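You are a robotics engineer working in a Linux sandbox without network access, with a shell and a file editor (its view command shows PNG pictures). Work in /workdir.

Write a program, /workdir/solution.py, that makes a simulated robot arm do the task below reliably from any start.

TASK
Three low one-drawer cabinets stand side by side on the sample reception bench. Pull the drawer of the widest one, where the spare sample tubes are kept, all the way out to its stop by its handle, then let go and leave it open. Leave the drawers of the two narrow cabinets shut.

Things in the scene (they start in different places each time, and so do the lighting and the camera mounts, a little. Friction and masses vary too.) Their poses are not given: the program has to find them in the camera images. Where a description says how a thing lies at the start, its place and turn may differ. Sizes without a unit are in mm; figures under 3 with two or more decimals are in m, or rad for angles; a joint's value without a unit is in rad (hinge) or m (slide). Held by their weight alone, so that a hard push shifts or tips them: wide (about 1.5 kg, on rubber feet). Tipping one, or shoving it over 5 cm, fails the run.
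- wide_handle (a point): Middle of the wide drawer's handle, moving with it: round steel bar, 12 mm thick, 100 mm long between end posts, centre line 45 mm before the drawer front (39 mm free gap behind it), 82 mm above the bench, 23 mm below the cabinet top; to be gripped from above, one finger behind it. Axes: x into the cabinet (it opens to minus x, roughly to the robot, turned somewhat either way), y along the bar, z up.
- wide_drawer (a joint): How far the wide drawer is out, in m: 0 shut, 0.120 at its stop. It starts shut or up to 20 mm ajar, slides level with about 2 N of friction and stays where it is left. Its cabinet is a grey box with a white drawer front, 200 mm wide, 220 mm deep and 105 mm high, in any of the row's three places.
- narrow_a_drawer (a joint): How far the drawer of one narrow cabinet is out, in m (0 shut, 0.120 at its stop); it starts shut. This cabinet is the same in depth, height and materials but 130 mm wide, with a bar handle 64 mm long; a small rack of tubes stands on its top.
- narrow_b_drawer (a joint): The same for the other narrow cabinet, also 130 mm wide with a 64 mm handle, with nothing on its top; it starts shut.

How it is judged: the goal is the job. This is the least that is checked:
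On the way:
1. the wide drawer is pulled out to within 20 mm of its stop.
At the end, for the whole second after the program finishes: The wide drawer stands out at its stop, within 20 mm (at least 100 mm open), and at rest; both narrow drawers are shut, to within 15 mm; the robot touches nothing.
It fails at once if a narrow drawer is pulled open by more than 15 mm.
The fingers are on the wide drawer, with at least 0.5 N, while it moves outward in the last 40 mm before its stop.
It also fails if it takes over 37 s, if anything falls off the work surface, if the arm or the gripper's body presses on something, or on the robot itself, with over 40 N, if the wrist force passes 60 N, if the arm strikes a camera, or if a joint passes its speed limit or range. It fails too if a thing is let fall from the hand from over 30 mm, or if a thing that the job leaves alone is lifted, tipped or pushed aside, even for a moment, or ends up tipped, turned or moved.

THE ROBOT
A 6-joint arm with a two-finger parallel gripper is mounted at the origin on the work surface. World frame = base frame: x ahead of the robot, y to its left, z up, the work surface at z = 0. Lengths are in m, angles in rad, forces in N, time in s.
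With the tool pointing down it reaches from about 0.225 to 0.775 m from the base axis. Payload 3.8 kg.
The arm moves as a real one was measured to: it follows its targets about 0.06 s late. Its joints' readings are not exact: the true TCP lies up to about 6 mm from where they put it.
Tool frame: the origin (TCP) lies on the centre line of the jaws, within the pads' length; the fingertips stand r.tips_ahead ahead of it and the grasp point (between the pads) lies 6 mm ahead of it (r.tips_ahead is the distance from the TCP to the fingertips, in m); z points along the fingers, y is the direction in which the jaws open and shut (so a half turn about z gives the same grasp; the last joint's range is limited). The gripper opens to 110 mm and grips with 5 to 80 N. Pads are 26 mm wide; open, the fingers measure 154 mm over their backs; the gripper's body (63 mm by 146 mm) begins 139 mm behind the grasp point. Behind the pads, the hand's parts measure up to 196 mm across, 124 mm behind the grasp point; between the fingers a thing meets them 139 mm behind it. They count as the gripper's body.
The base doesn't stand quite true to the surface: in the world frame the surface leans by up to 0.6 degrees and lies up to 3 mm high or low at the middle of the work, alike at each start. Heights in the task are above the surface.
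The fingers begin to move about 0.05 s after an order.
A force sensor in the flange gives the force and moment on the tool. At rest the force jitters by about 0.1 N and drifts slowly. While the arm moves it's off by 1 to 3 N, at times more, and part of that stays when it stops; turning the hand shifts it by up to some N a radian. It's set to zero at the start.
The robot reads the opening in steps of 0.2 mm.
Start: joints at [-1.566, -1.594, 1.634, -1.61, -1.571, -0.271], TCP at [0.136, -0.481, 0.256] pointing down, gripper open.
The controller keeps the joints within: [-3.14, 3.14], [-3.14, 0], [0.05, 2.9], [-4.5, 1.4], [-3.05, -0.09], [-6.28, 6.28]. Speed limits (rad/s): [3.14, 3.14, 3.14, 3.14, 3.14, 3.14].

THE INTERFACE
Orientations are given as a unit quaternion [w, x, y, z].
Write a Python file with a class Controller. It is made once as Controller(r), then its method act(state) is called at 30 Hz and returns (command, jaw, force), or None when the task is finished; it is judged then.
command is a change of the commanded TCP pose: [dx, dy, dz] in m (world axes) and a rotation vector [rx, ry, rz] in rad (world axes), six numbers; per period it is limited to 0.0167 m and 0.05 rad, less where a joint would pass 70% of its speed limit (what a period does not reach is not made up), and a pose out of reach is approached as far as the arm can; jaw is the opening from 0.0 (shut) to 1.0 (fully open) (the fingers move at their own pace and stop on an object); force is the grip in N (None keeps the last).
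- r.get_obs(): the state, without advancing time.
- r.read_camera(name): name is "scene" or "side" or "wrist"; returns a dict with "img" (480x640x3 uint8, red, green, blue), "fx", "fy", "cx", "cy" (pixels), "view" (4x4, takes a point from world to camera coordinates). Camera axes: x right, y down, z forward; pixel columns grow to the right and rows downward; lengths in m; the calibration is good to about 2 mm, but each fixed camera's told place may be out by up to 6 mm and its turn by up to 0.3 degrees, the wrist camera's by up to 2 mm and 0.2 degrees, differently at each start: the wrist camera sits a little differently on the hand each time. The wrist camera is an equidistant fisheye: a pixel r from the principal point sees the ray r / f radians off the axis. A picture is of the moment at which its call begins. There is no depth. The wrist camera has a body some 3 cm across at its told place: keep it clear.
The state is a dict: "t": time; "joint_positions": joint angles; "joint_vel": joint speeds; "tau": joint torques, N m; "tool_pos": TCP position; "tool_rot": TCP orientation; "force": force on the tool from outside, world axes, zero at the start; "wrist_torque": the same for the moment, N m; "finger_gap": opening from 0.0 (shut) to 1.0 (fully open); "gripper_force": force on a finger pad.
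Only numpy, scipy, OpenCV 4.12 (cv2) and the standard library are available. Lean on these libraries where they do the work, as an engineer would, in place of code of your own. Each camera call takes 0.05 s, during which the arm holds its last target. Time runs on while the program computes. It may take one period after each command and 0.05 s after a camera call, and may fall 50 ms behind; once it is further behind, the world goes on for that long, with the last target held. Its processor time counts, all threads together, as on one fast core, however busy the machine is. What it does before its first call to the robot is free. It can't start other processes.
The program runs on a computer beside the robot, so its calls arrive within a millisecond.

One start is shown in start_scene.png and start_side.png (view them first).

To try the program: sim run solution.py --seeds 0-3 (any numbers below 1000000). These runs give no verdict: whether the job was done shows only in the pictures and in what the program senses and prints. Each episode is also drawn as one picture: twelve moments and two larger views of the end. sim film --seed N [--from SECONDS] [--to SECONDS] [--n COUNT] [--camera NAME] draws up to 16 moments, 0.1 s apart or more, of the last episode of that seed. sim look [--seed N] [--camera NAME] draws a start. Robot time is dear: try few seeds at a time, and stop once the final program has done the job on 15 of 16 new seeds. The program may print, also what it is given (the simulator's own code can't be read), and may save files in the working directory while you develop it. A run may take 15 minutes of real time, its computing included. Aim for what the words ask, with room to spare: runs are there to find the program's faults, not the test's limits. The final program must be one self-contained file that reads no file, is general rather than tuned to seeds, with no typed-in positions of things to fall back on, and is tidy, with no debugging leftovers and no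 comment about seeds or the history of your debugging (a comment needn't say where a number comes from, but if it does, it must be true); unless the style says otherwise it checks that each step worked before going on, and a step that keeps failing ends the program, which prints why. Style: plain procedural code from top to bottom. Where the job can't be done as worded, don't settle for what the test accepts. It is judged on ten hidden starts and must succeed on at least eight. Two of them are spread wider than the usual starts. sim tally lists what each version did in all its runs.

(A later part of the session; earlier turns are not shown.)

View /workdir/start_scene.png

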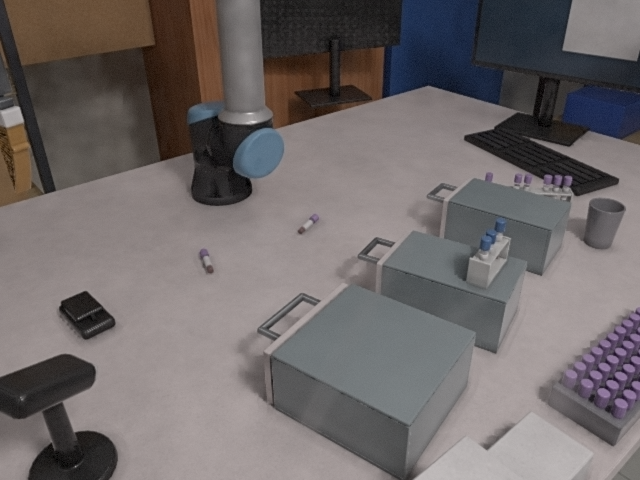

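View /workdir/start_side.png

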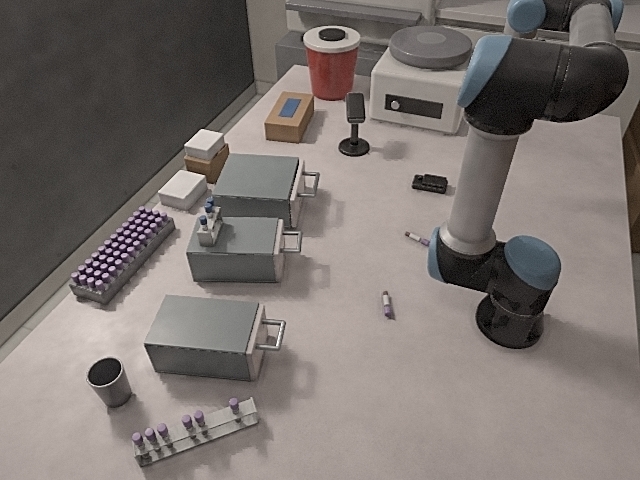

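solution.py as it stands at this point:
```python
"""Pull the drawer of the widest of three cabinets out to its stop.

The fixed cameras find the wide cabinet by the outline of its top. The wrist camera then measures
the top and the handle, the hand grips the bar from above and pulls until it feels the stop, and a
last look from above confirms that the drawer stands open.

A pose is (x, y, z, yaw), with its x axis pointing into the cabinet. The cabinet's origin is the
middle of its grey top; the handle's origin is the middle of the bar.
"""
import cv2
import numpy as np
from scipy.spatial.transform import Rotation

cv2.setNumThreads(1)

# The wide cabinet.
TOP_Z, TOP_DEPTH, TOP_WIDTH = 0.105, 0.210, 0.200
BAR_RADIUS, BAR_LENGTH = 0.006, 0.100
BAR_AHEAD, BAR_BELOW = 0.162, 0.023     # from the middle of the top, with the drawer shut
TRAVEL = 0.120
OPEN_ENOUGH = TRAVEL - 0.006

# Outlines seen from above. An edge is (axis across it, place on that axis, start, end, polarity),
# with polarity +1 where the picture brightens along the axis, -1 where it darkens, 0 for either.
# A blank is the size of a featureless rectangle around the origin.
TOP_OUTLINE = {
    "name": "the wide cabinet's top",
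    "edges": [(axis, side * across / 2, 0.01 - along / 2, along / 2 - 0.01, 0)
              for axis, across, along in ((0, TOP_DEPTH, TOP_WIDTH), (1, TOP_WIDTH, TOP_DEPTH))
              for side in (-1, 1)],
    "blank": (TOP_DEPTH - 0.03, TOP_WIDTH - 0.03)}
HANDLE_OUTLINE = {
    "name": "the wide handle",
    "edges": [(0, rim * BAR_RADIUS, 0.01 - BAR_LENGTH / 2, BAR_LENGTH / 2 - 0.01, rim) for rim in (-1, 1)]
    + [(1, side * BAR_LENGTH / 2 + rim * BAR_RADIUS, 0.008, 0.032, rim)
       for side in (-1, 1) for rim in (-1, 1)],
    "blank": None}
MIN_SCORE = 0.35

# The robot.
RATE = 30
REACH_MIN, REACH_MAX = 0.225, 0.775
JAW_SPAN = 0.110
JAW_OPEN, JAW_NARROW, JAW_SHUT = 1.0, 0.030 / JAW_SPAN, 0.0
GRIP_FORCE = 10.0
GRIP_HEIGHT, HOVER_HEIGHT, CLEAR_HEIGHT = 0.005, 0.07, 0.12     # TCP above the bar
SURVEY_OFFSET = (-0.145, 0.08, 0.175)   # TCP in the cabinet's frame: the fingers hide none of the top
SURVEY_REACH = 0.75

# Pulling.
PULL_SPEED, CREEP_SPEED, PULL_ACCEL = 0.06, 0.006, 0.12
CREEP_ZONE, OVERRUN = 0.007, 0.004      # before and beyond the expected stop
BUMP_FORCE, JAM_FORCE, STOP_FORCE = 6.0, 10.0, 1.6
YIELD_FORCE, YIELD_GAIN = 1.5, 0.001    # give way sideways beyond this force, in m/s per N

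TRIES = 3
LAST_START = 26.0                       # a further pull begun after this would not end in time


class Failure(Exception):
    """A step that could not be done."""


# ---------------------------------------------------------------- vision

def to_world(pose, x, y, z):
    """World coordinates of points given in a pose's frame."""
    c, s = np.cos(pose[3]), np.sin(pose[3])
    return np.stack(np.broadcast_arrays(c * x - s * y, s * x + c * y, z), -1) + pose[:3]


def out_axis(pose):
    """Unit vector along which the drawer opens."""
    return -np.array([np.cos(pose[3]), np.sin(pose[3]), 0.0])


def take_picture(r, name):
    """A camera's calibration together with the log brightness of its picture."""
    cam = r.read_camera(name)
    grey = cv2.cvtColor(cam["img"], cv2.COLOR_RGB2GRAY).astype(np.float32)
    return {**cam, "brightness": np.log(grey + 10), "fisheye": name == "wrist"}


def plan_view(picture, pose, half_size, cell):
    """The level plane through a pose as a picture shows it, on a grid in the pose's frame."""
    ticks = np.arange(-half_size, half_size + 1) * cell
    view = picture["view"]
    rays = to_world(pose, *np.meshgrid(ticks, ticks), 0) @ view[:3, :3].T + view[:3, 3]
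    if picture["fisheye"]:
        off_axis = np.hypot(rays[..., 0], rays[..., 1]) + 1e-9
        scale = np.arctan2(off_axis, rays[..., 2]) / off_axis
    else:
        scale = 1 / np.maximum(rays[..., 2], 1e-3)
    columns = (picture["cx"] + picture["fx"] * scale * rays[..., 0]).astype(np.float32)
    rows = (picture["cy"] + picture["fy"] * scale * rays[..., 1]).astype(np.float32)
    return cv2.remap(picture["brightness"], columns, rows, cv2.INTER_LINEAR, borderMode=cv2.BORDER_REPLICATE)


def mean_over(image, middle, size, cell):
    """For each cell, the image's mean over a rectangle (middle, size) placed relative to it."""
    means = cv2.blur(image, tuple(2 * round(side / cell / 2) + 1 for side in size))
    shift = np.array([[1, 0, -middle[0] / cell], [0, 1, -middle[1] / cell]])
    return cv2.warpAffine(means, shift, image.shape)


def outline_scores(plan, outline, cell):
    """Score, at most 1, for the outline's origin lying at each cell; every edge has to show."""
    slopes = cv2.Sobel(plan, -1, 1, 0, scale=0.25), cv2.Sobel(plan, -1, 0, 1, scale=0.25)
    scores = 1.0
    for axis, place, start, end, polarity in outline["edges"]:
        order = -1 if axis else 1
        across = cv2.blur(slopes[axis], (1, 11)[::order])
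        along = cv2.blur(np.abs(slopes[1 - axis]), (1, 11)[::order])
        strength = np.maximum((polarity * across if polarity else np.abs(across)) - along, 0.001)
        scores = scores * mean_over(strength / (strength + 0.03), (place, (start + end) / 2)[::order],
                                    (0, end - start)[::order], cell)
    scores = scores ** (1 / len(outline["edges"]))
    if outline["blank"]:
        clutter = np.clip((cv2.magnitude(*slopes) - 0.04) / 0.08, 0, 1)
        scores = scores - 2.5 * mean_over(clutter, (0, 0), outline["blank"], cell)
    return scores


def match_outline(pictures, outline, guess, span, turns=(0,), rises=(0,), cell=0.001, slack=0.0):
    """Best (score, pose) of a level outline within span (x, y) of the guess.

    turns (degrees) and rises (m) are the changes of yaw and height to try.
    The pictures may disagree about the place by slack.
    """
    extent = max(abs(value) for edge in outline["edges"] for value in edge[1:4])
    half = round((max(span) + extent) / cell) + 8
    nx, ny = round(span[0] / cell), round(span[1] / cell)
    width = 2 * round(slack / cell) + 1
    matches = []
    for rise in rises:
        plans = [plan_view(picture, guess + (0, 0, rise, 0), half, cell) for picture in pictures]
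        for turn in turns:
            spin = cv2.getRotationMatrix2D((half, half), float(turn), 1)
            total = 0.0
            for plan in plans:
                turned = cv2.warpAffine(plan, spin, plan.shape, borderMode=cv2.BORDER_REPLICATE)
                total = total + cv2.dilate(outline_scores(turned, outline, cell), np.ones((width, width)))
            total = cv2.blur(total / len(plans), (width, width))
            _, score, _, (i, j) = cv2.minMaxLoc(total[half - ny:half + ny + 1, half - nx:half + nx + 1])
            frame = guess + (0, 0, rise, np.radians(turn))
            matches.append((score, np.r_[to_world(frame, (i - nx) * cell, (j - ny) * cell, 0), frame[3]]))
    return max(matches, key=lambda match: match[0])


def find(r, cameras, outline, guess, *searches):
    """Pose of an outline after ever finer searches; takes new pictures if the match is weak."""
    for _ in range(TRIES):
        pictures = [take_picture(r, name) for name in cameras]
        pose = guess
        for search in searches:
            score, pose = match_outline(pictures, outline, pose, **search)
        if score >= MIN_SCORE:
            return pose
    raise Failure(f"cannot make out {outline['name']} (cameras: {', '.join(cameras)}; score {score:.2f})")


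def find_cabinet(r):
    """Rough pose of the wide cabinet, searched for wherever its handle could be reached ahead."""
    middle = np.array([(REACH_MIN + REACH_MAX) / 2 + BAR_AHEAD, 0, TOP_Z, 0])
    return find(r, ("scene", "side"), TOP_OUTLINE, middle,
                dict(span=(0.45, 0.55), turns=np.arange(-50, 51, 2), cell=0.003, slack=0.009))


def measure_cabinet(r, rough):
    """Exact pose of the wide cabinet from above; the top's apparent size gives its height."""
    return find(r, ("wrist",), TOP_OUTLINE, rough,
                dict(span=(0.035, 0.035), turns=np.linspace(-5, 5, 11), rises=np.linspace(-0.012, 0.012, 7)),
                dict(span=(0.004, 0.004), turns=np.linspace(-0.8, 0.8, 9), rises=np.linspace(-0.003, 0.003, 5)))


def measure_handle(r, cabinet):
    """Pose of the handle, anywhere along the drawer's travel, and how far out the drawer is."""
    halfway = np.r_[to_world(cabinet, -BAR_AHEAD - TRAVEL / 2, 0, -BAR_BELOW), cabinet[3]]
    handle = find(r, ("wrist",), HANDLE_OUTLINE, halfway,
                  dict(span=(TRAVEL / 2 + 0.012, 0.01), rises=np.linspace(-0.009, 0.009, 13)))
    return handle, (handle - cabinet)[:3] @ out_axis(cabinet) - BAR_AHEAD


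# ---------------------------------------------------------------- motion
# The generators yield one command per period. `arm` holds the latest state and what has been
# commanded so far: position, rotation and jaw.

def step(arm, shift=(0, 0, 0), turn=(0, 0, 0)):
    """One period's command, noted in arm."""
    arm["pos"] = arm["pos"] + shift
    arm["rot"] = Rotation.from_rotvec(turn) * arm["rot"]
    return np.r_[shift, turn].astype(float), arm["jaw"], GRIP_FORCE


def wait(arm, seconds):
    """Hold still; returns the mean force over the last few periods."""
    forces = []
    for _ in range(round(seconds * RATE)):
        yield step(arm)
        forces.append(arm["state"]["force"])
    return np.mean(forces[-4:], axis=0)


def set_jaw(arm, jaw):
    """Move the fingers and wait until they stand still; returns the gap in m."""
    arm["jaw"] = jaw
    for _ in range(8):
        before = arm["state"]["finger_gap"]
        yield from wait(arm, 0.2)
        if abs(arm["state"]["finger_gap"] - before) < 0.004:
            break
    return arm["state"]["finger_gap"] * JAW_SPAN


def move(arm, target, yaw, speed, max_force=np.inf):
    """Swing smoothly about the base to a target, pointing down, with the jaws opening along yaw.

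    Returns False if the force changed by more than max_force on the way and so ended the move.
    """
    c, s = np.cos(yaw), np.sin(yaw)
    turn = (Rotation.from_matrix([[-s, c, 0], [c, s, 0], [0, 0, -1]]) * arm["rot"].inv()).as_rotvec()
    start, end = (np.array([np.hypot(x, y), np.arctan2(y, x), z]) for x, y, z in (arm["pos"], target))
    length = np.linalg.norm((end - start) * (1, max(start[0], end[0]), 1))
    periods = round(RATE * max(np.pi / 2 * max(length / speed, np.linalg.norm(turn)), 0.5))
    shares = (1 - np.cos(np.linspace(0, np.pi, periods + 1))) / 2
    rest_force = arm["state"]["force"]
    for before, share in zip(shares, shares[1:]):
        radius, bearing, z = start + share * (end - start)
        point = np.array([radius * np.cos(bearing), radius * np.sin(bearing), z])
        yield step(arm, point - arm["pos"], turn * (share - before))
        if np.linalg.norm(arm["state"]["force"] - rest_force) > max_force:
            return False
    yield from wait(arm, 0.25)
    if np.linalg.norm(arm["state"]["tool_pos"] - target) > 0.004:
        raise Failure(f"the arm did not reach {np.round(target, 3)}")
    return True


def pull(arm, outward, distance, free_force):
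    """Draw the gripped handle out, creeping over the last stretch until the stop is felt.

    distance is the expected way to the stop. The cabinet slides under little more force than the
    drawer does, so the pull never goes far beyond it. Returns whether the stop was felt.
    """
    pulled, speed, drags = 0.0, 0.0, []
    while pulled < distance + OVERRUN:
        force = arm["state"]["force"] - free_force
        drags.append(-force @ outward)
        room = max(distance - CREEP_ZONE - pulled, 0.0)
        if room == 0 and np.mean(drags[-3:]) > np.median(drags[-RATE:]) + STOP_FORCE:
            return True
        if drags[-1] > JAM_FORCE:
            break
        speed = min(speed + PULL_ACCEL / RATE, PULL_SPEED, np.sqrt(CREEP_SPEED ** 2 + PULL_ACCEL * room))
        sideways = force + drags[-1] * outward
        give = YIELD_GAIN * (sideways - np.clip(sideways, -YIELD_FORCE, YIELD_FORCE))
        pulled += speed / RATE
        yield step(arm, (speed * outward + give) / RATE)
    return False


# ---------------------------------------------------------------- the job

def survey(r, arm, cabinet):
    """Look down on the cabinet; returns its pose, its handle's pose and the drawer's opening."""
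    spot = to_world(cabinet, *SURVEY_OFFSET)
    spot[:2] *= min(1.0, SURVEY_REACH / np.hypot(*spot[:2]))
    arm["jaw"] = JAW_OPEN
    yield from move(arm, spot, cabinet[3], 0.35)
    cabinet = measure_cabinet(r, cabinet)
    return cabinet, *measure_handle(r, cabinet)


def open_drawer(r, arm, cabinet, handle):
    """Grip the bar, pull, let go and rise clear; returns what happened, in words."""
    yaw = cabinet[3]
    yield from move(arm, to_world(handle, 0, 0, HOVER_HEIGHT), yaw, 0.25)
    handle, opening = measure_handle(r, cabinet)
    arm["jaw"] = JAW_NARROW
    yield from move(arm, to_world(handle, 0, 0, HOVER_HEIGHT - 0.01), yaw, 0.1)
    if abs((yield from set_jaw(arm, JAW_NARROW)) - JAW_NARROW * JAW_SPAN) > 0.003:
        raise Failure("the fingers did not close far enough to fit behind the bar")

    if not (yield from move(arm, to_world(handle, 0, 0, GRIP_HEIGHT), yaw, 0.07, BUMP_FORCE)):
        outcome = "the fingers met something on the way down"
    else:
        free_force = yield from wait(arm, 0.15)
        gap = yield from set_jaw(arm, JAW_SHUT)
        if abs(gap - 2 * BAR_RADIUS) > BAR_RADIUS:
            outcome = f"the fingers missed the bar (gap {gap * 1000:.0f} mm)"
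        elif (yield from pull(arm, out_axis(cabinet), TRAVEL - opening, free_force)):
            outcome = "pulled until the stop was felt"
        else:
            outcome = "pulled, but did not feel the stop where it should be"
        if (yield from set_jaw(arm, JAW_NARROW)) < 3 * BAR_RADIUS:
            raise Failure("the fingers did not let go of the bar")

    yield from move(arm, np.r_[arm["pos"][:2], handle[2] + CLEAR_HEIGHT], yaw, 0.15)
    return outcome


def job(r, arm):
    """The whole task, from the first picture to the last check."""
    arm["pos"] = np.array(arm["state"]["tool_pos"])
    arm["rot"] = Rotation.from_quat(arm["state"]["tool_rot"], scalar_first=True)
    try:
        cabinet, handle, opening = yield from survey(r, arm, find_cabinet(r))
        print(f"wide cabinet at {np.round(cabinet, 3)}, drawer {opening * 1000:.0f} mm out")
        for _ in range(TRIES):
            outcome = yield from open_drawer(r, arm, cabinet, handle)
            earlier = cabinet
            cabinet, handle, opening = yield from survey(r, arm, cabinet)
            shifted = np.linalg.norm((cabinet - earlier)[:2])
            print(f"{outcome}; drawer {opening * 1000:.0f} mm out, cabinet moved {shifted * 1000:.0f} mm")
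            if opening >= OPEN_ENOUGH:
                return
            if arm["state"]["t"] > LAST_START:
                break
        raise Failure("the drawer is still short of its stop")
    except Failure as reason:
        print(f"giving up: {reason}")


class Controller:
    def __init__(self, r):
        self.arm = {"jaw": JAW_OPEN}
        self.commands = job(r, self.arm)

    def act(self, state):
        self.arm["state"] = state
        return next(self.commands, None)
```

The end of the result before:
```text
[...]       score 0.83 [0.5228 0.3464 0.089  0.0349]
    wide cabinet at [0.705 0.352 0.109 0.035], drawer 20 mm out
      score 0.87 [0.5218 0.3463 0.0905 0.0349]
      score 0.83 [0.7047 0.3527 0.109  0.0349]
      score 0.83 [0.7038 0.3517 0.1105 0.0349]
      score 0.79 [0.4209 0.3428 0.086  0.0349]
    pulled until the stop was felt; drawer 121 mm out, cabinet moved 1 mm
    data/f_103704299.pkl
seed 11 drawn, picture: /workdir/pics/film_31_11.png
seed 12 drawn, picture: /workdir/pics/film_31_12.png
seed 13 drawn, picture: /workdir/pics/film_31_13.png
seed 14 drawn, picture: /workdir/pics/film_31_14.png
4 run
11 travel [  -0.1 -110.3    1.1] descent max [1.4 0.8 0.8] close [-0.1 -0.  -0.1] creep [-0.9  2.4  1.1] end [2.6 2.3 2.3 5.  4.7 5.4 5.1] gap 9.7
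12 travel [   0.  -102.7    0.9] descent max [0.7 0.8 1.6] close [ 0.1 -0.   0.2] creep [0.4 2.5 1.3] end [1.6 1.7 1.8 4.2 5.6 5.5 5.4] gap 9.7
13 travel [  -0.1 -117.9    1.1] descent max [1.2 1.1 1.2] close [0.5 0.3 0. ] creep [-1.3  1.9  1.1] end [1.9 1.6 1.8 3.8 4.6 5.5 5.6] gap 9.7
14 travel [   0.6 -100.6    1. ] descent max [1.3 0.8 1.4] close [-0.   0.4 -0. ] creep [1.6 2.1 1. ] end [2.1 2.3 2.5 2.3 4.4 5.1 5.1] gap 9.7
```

```bash
cd /workdir; sed -i 's/^LAST_START = 26.0/LAST_START = 24.0/' solution.py
cat solution.py - > fault.py <<'E'

_mh=measure_handle;_n=[0]
def measure_handle(r,c):
    h,o=_mh(r,c);_n[0]+=1
    if _n[0]==2: h=h+np.r_[out_axis(c)*.018,0]
    return h,o
E
sim run fault.py --seeds 19
```

```text
seed 19: ran (25.76 s, 2.76 s of it while the program computed)
  peaks (forces smoothed over 0.04 s; joint_speed as a share of its limit): {'wrist_N': 18.42, 'joint_speed': 0.31}
  printed:
    wide cabinet at [0.537 0.286 0.106 0.251], drawer 14 mm out
    the fingers met something on the way down; drawer 2 mm out, cabinet moved 1 mm
    pulled until the stop was felt; drawer 121 mm out, cabinet moved 1 mm
seed 19 drawn, picture: /workdir/pics/film_32_19.png
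1 run
```

```bash
cd /workdir; sim run solution.py --seeds 100-107 | tee logA
```

```text
seed 100: ran (18.16 s, 2.27 s of it while the program computed)
  peaks (forces smoothed over 0.04 s; joint_speed as a share of its limit): {'wrist_N': 4.42, 'joint_speed': 0.29}
  printed:
    wide cabinet at [ 0.744 -0.37   0.104 -0.098], drawer 11 mm out
    pulled until the stop was felt; drawer 120 mm out, cabinet moved 1 mm
seed 101: ran (18.32 s, 2.31 s of it while the program computed)
  peaks (forces smoothed over 0.04 s; joint_speed as a share of its limit): {'wrist_N': 4.45, 'joint_speed': 0.28}
  printed:
    wide cabinet at [ 0.656 -0.181  0.105 -0.091], drawer 7 mm out
    pulled until the stop was felt; drawer 121 mm out, cabinet moved 1 mm
seed 102: ran (21.3 s, 2.05 s of it while the program computed)
  peaks (forces smoothed over 0.04 s; joint_speed as a share of its limit): {'wrist_N': 5.11, 'joint_speed': 0.47}
  printed:
    wide cabinet at [ 0.73   0.328  0.108 -0.056], drawer 4 mm out
    pulled until the stop was felt; drawer 122 mm out, cabinet moved 0 mm
seed 103: ran (17.52 s, 2.34 s of it while the program computed)
  peaks (forces smoothed over 0.04 s; joint_speed as a share of its limit): {'wrist_N': 6.26, 'joint_speed': 0.28}
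  printed:
    wide cabinet at [ 0.62  -0.184  0.108 -0.021], drawer -1 mm out
    pulled until the stop was felt; drawer 121 mm out, cabinet moved 3 mm
seed 104: ran (18.99 s, 2.24 s of it while the program computed)
  peaks (forces smoothed over 0.04 s; joint_speed as a share of its limit): {'wrist_N': 5.25, 'joint_speed': 0.35}
  printed:
    wide cabinet at [ 0.762 -0.041  0.105 -0.017], drawer 17 mm out
    pulled until the stop was felt; drawer 121 mm out, cabinet moved 0 mm
seed 105: ran (20.52 s, 2.31 s of it while the program computed)
  peaks (forces smoothed over 0.04 s; joint_speed as a share of its limit): {'wrist_N': 4.42, 'joint_speed': 0.38}
  printed:
    wide cabinet at [0.627 0.347 0.11  0.244], drawer 9 mm out
    pulled until the stop was felt; drawer 121 mm out, cabinet moved 1 mm
seed 106: ran (18.13 s, 2.28 s of it while the program computed)
  peaks (forces smoothed over 0.04 s; joint_speed as a share of its limit): {'wrist_N': 5.0, 'joint_speed': 0.27}
  printed:
    wide cabinet at [ 0.737 -0.282  0.106 -0.014], drawer 7 mm out
    pulled until the stop was felt; drawer 121 mm out, cabinet moved 1 mm
seed 107: ran (18.0 s, 2.25 s of it while the program computed)
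  peaks (forces smoothed over 0.04 s; joint_speed as a share of its limit): {'wrist_N': 4.54, 'joint_speed': 0.18}
  printed:
    wide cabinet at [ 0.747 -0.307  0.104  0.311], drawer 7 mm out
    pulled until the stop was felt; drawer 121 mm out, cabinet moved 0 mm
seed 100 drawn, picture: /workdir/pics/film_40_100.png
seed 101 drawn, picture: /workdir/pics/film_40_101.png
seed 102 drawn, picture: /workdir/pics/film_40_102.png
seed 103 drawn, picture: /workdir/pics/film_40_103.png
seed 104 drawn, picture: /workdir/pics/film_40_104.png
seed 105 drawn, picture: /workdir/pics/film_40_105.png
seed 106 drawn, picture: /workdir/pics/film_40_106.png
seed 107 drawn, picture: /workdir/pics/film_40_107.png
8 run
```

```bash
cd /workdir; sim run solution.py --seeds 108-115 | tee logB | grep -v drawn; python3 - <<'E'
import cv2,glob,numpy as np
for n,rg in (('mA',range(100,108)),('mB',range(108,116))):
    im=[cv2.imread(glob.glob(f'pics/film_*_{s}.png')[0])[675:] for s in rg]
    cv2.imwrite(n+'.png',np.vstack([np.hstack(im[i:i+2]) for i in range(0,8,2)]))
E
```

View /workdir/mA.png

View /workdir/mB.png

```text
seed 108: ran (17.56 s, 2.27 s of it while the program computed)
  peaks (forces smoothed over 0.04 s; joint_speed as a share of its limit): {'wrist_N': 4.82, 'joint_speed': 0.26}
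  printed:
    wide cabinet at [ 0.755 -0.352  0.108  0.07 ], drawer -0 mm out
    pulled until the stop was felt; drawer 119 mm out, cabinet moved 3 mm
seed 109: ran (17.42 s, 2.14 s of it while the program computed)
  peaks (forces smoothed over 0.04 s; joint_speed as a share of its limit): {'wrist_N': 5.92, 'joint_speed': 0.33}
  printed:
    wide cabinet at [ 0.591 -0.24   0.102 -0.283], drawer 10 mm out
    pulled until the stop was felt; drawer 121 mm out, cabinet moved 0 mm
seed 110: ran (17.86 s, 2.27 s of it while the program computed)
  peaks (forces smoothed over 0.04 s; joint_speed as a share of its limit): {'wrist_N': 6.23, 'joint_speed': 0.24}
  printed:
    wide cabinet at [ 0.676 -0.228  0.105  0.063], drawer 15 mm out
    pulled until the stop was felt; drawer 120 mm out, cabinet moved 0 mm
seed 111: ran (18.02 s, 2.34 s of it while the program computed)
  peaks (forces smoothed over 0.04 s; joint_speed as a share of its limit): {'wrist_N': 5.1, 'joint_speed': 0.19}
  printed:
    wide cabinet at [ 0.738 -0.216  0.106  0.346], drawer 15 mm out
    pulled until the stop was felt; drawer 122 mm out, cabinet moved 2 mm
seed 112: ran (18.26 s, 2.17 s of it while the program computed)
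  peaks (forces smoothed over 0.04 s; joint_speed as a share of its limit): {'wrist_N': 5.31, 'joint_speed': 0.34}
  printed:
    wide cabinet at [ 0.719 -0.063  0.109 -0.087], drawer -11 mm out
    pulled until the stop was felt; drawer 120 mm out, cabinet moved 2 mm
seed 113: ran (21.17 s, 2.25 s of it while the program computed)
  peaks (forces smoothed over 0.04 s; joint_speed as a share of its limit): {'wrist_N': 5.5, 'joint_speed': 0.45}
  printed:
    wide cabinet at [0.711 0.351 0.109 0.073], drawer 17 mm out
    pulled until the stop was felt; drawer 123 mm out, cabinet moved 0 mm
seed 114: ran (19.32 s, 2.23 s of it while the program computed)
  peaks (forces smoothed over 0.04 s; joint_speed as a share of its limit): {'wrist_N': 5.8, 'joint_speed': 0.33}
  printed:
    wide cabinet at [0.612 0.259 0.108 0.328], drawer 18 mm out
    pulled until the stop was felt; drawer 120 mm out, cabinet moved 0 mm
seed 115: ran (19.85 s, 2.17 s of it while the program computed)
  peaks (forces smoothed over 0.04 s; joint_speed as a share of its limit): {'wrist_N': 4.76, 'joint_speed': 0.36}
  printed:
    wide cabinet at [0.664 0.216 0.109 0.   ], drawer 16 mm out
    pulled until the stop was felt; drawer 119 mm out, cabinet moved 0 mm
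8 run
```

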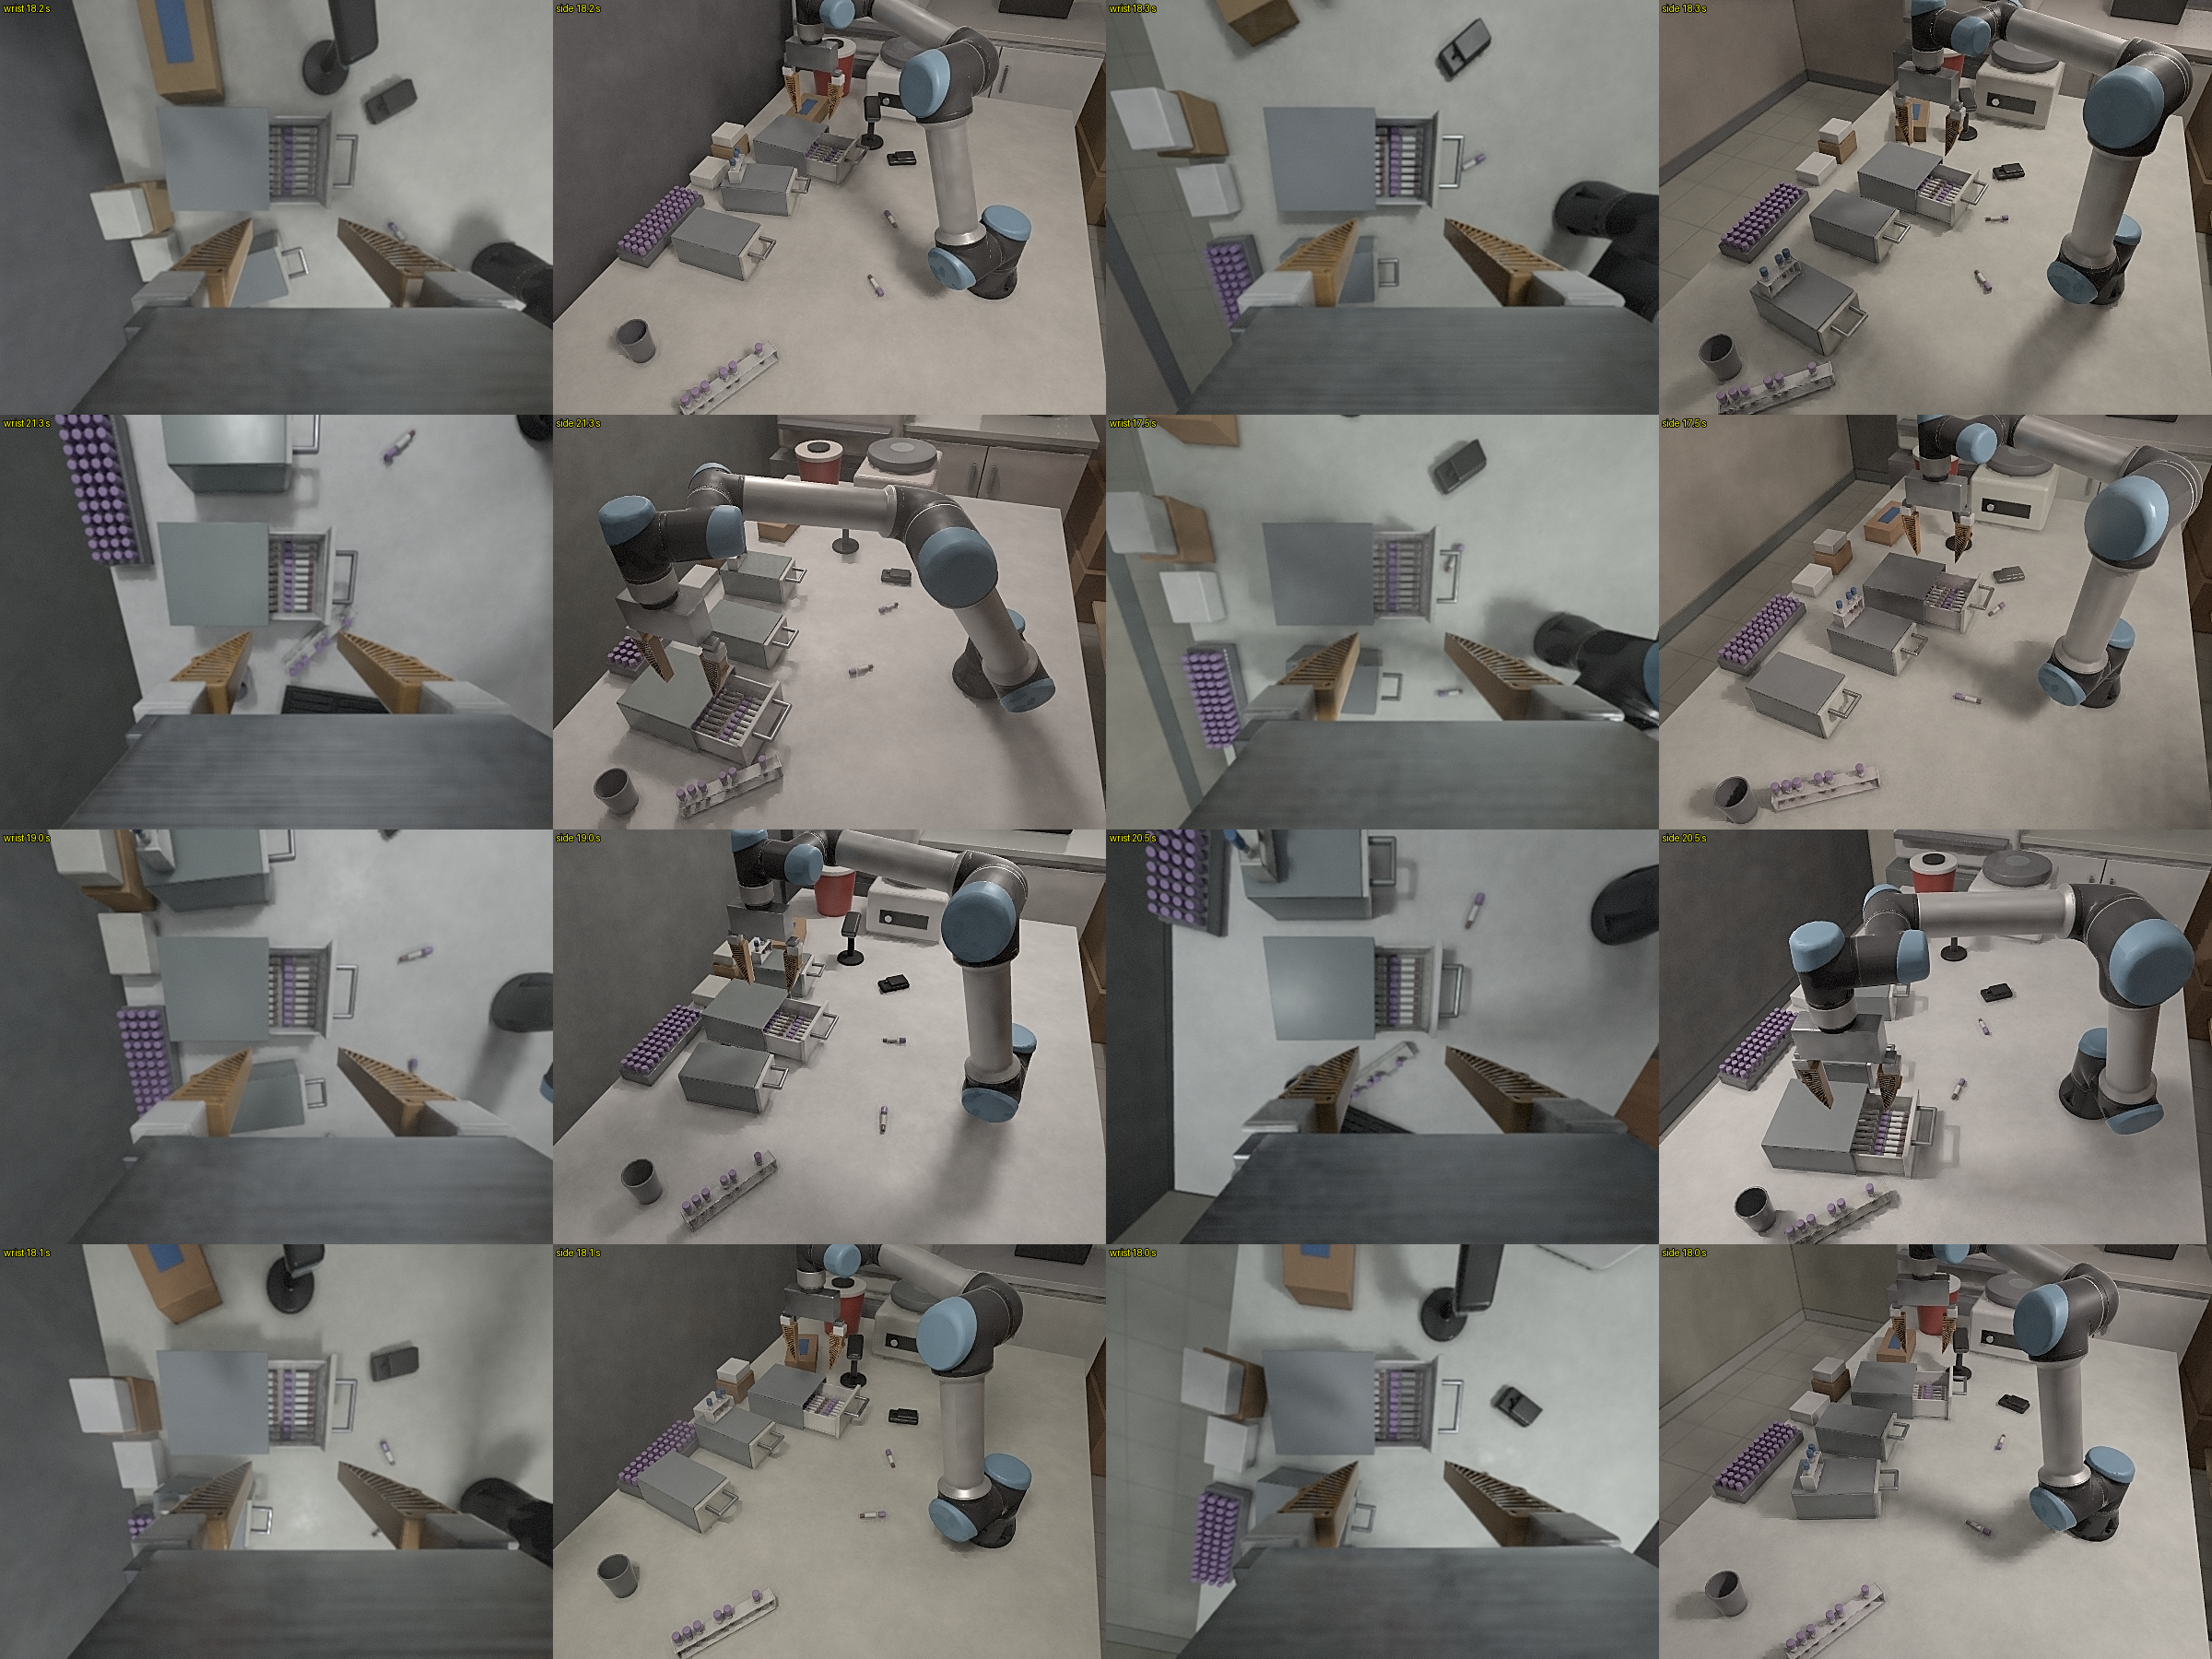

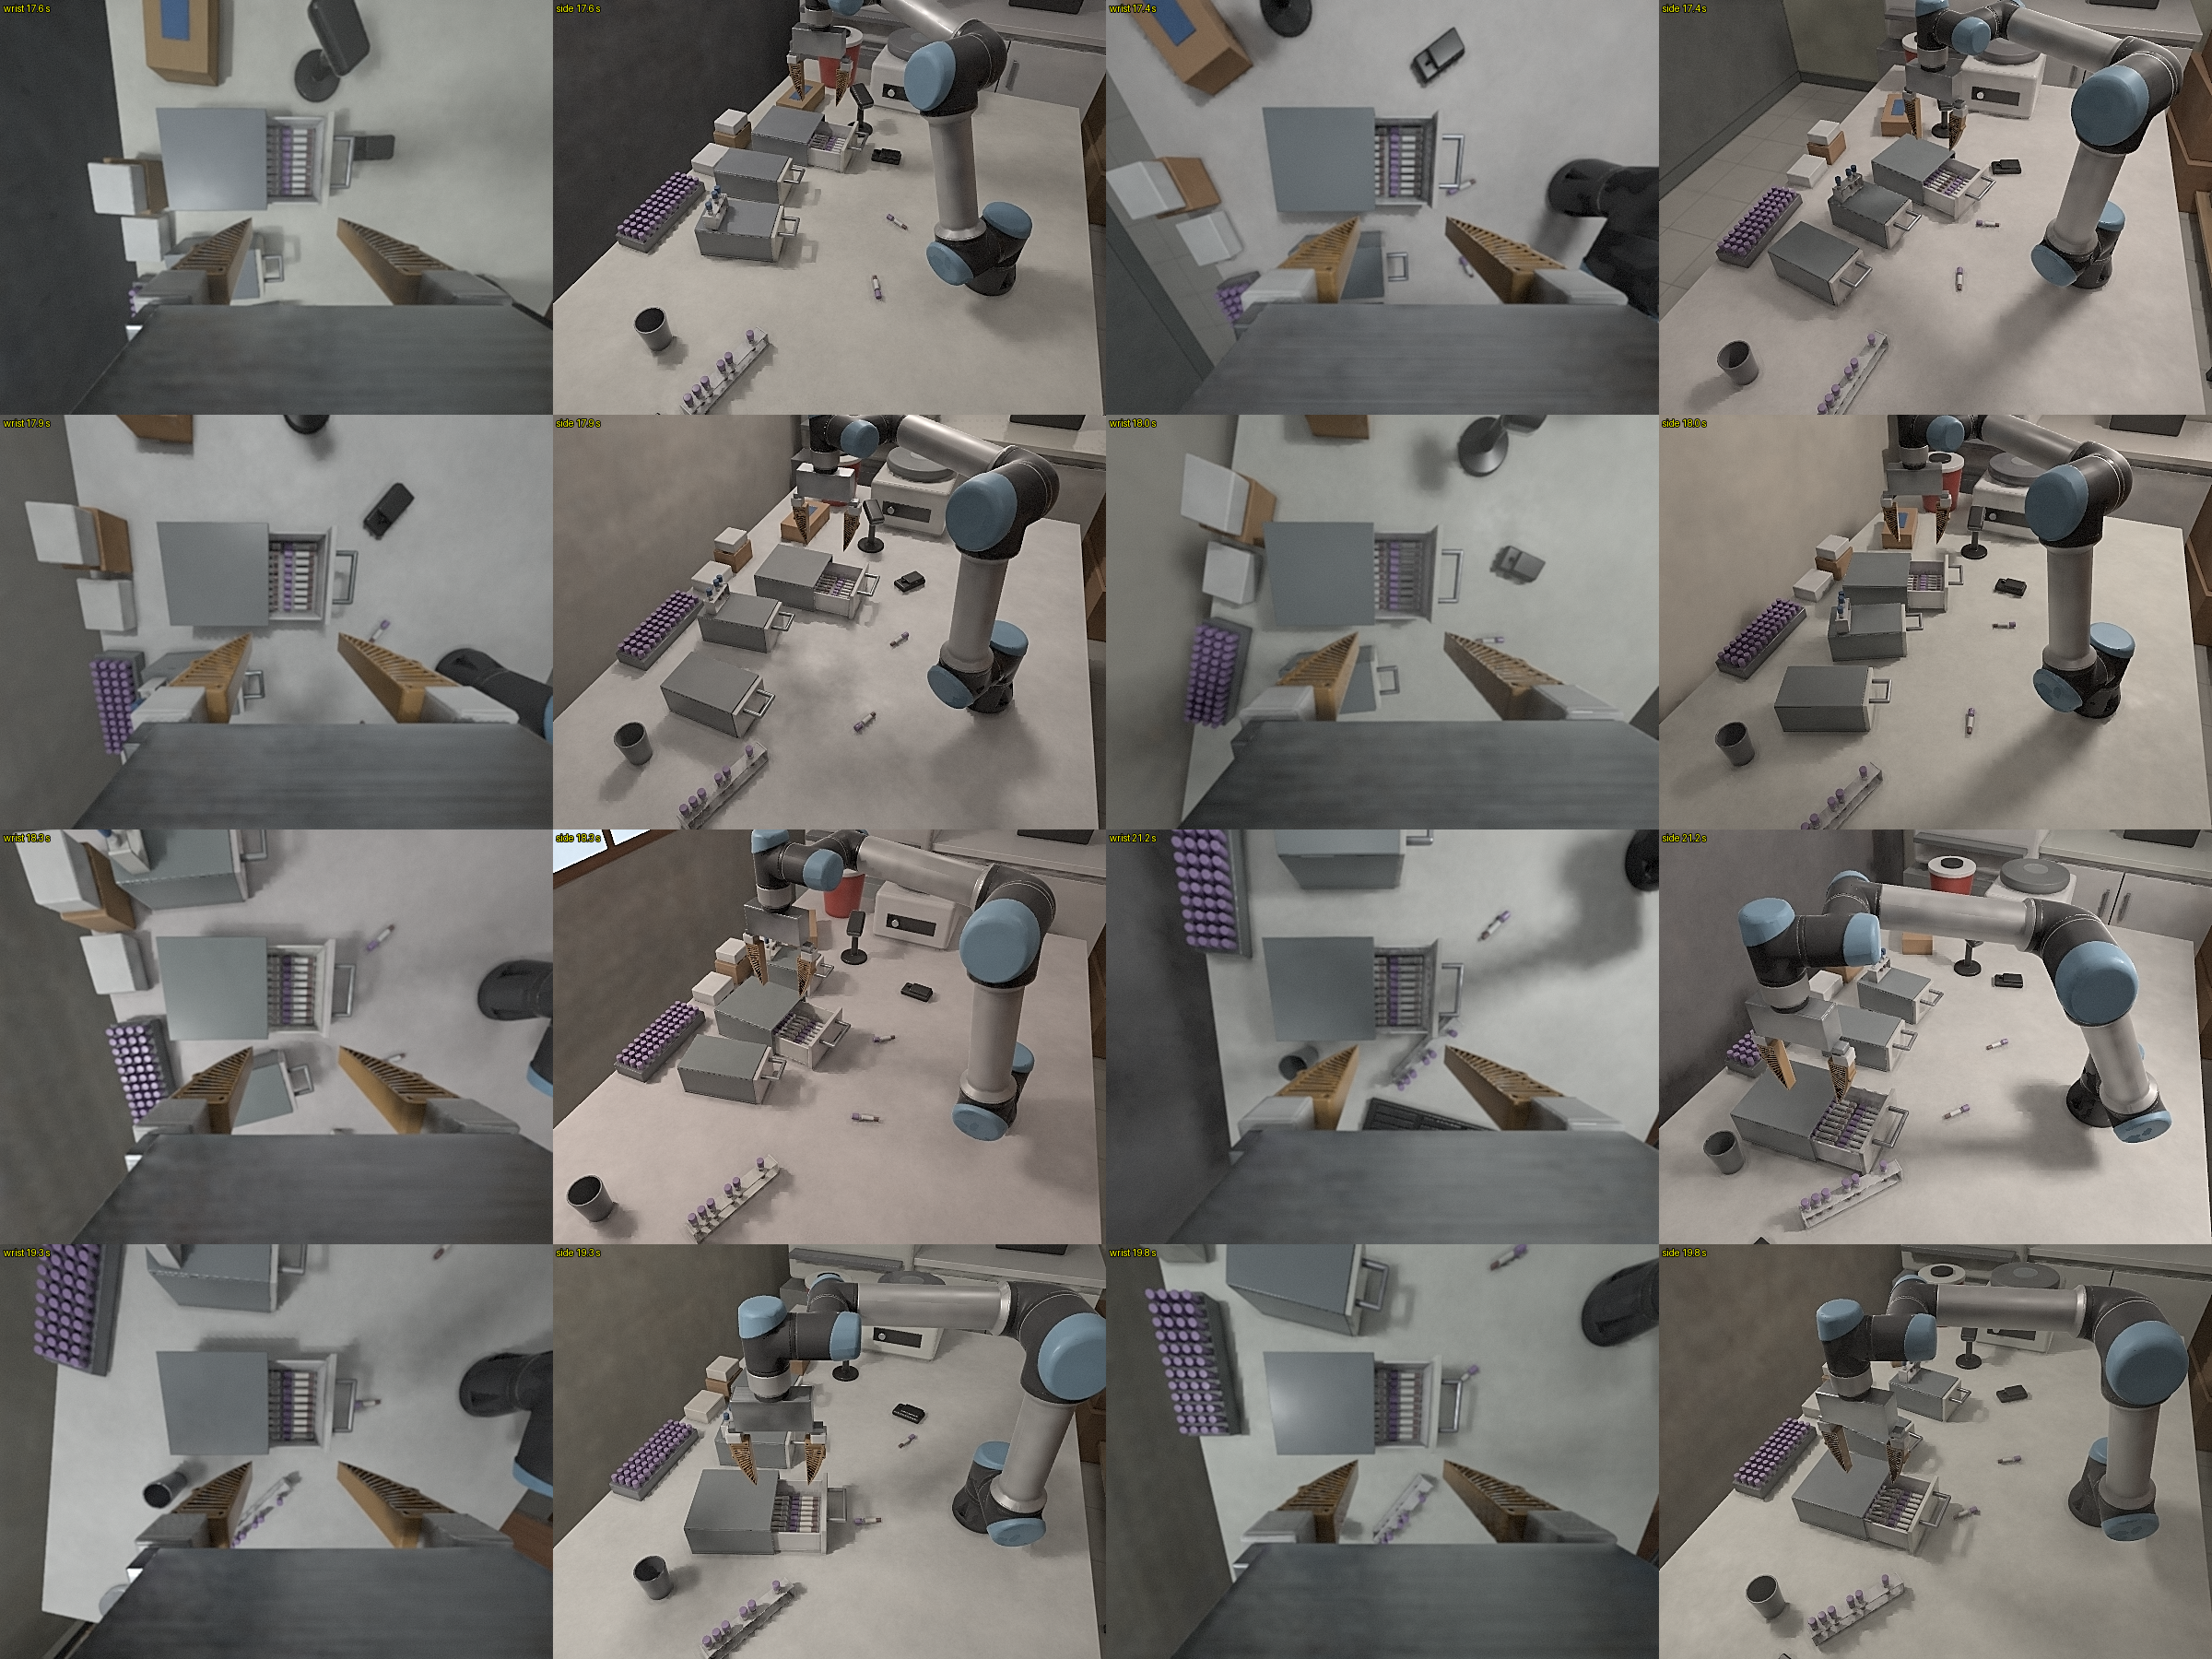

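```bash
cd /workdir; sim film --seed 112 --from 5.5 --to 11.5 --n 12 --camera wrist | tee l; cp $(grep -o '/workdir[^ ]*png' l) m.png; sim tally
```

View /workdir/m.png

```text
picture: /workdir/pics/part_0_112.png
version 1, probe.py: 1 runs, on seeds 1; peak wrist force 0 N, highest fall 0 mm, largest shift of a thing to be left alone 0 mm
version 2, probe.py: 20 runs, on seeds 0-19; peak wrist force 0 N, highest fall 0 mm, largest shift of a thing to be left alone 0 mm
version 3, probe.py: 4 runs, on seeds 6-9; peak wrist force 3 N, highest fall 0 mm, largest shift of a thing to be left alone 0 mm
version 4, dev.py: 2 runs, on seeds 2-3; peak wrist force 6 N, highest fall 0 mm, largest shift of a thing to be left alone 0 mm
version 5, dev.py: 4 runs, on seeds 11-14; peak wrist force 6 N, highest fall 0 mm, largest shift of a thing to be left alone 0 mm
version 6, fault.py: 1 runs, on seeds 19; peak wrist force 18 N, highest fall 0 mm, largest shift of a thing to be left alone 0 mm
version 7, solution.py as it stands: 16 runs, on seeds 100-115; peak wrist force 6 N, highest fall 0 mm, largest shift of a thing to be left alone 0 mm
```

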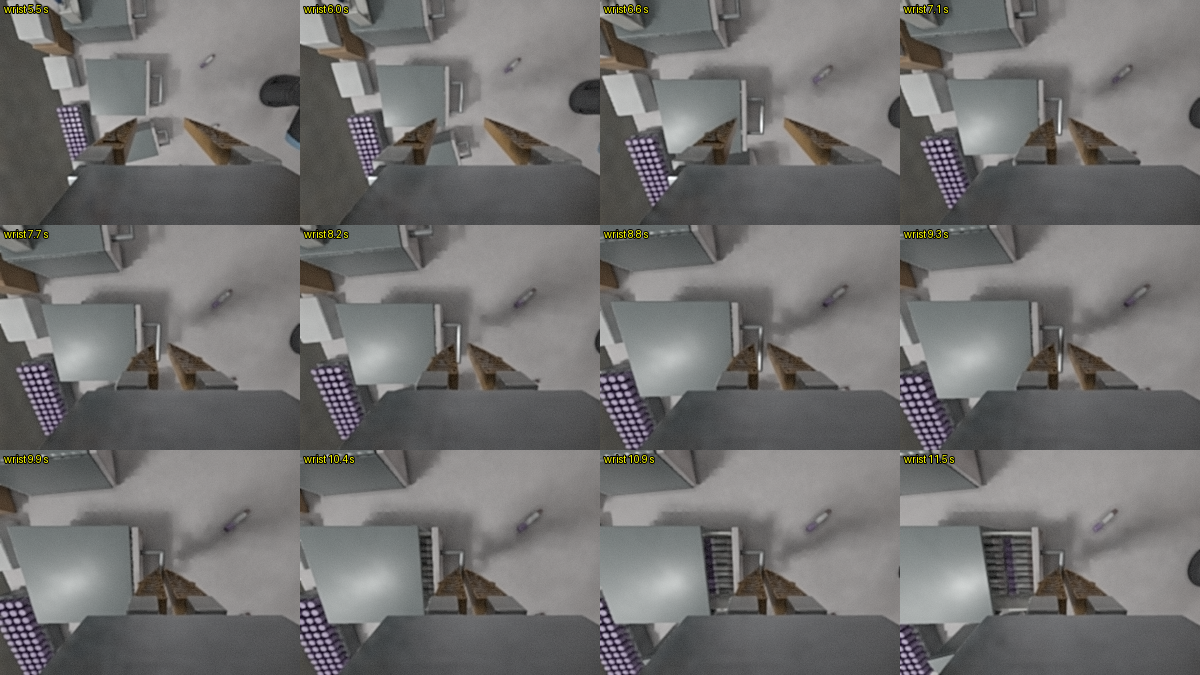

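```bash
cd /workdir; rm -rf data __pycache__ probe.py dev.py fault.py det.py rect.py rectlib.py off.py prof.py ren.py sm.py tr.py tail.txt log0 logA logB l m.png mA.png mB.png; ls; sim tally | tail -1
```

```text
pics
solution.py
start_scene.png
start_side.png
version 7, solution.py as it stands: 16 runs, on seeds 100-115; peak wrist force 6 N, highest fall 0 mm, largest shift of a thing to be left alone 0 mm
```

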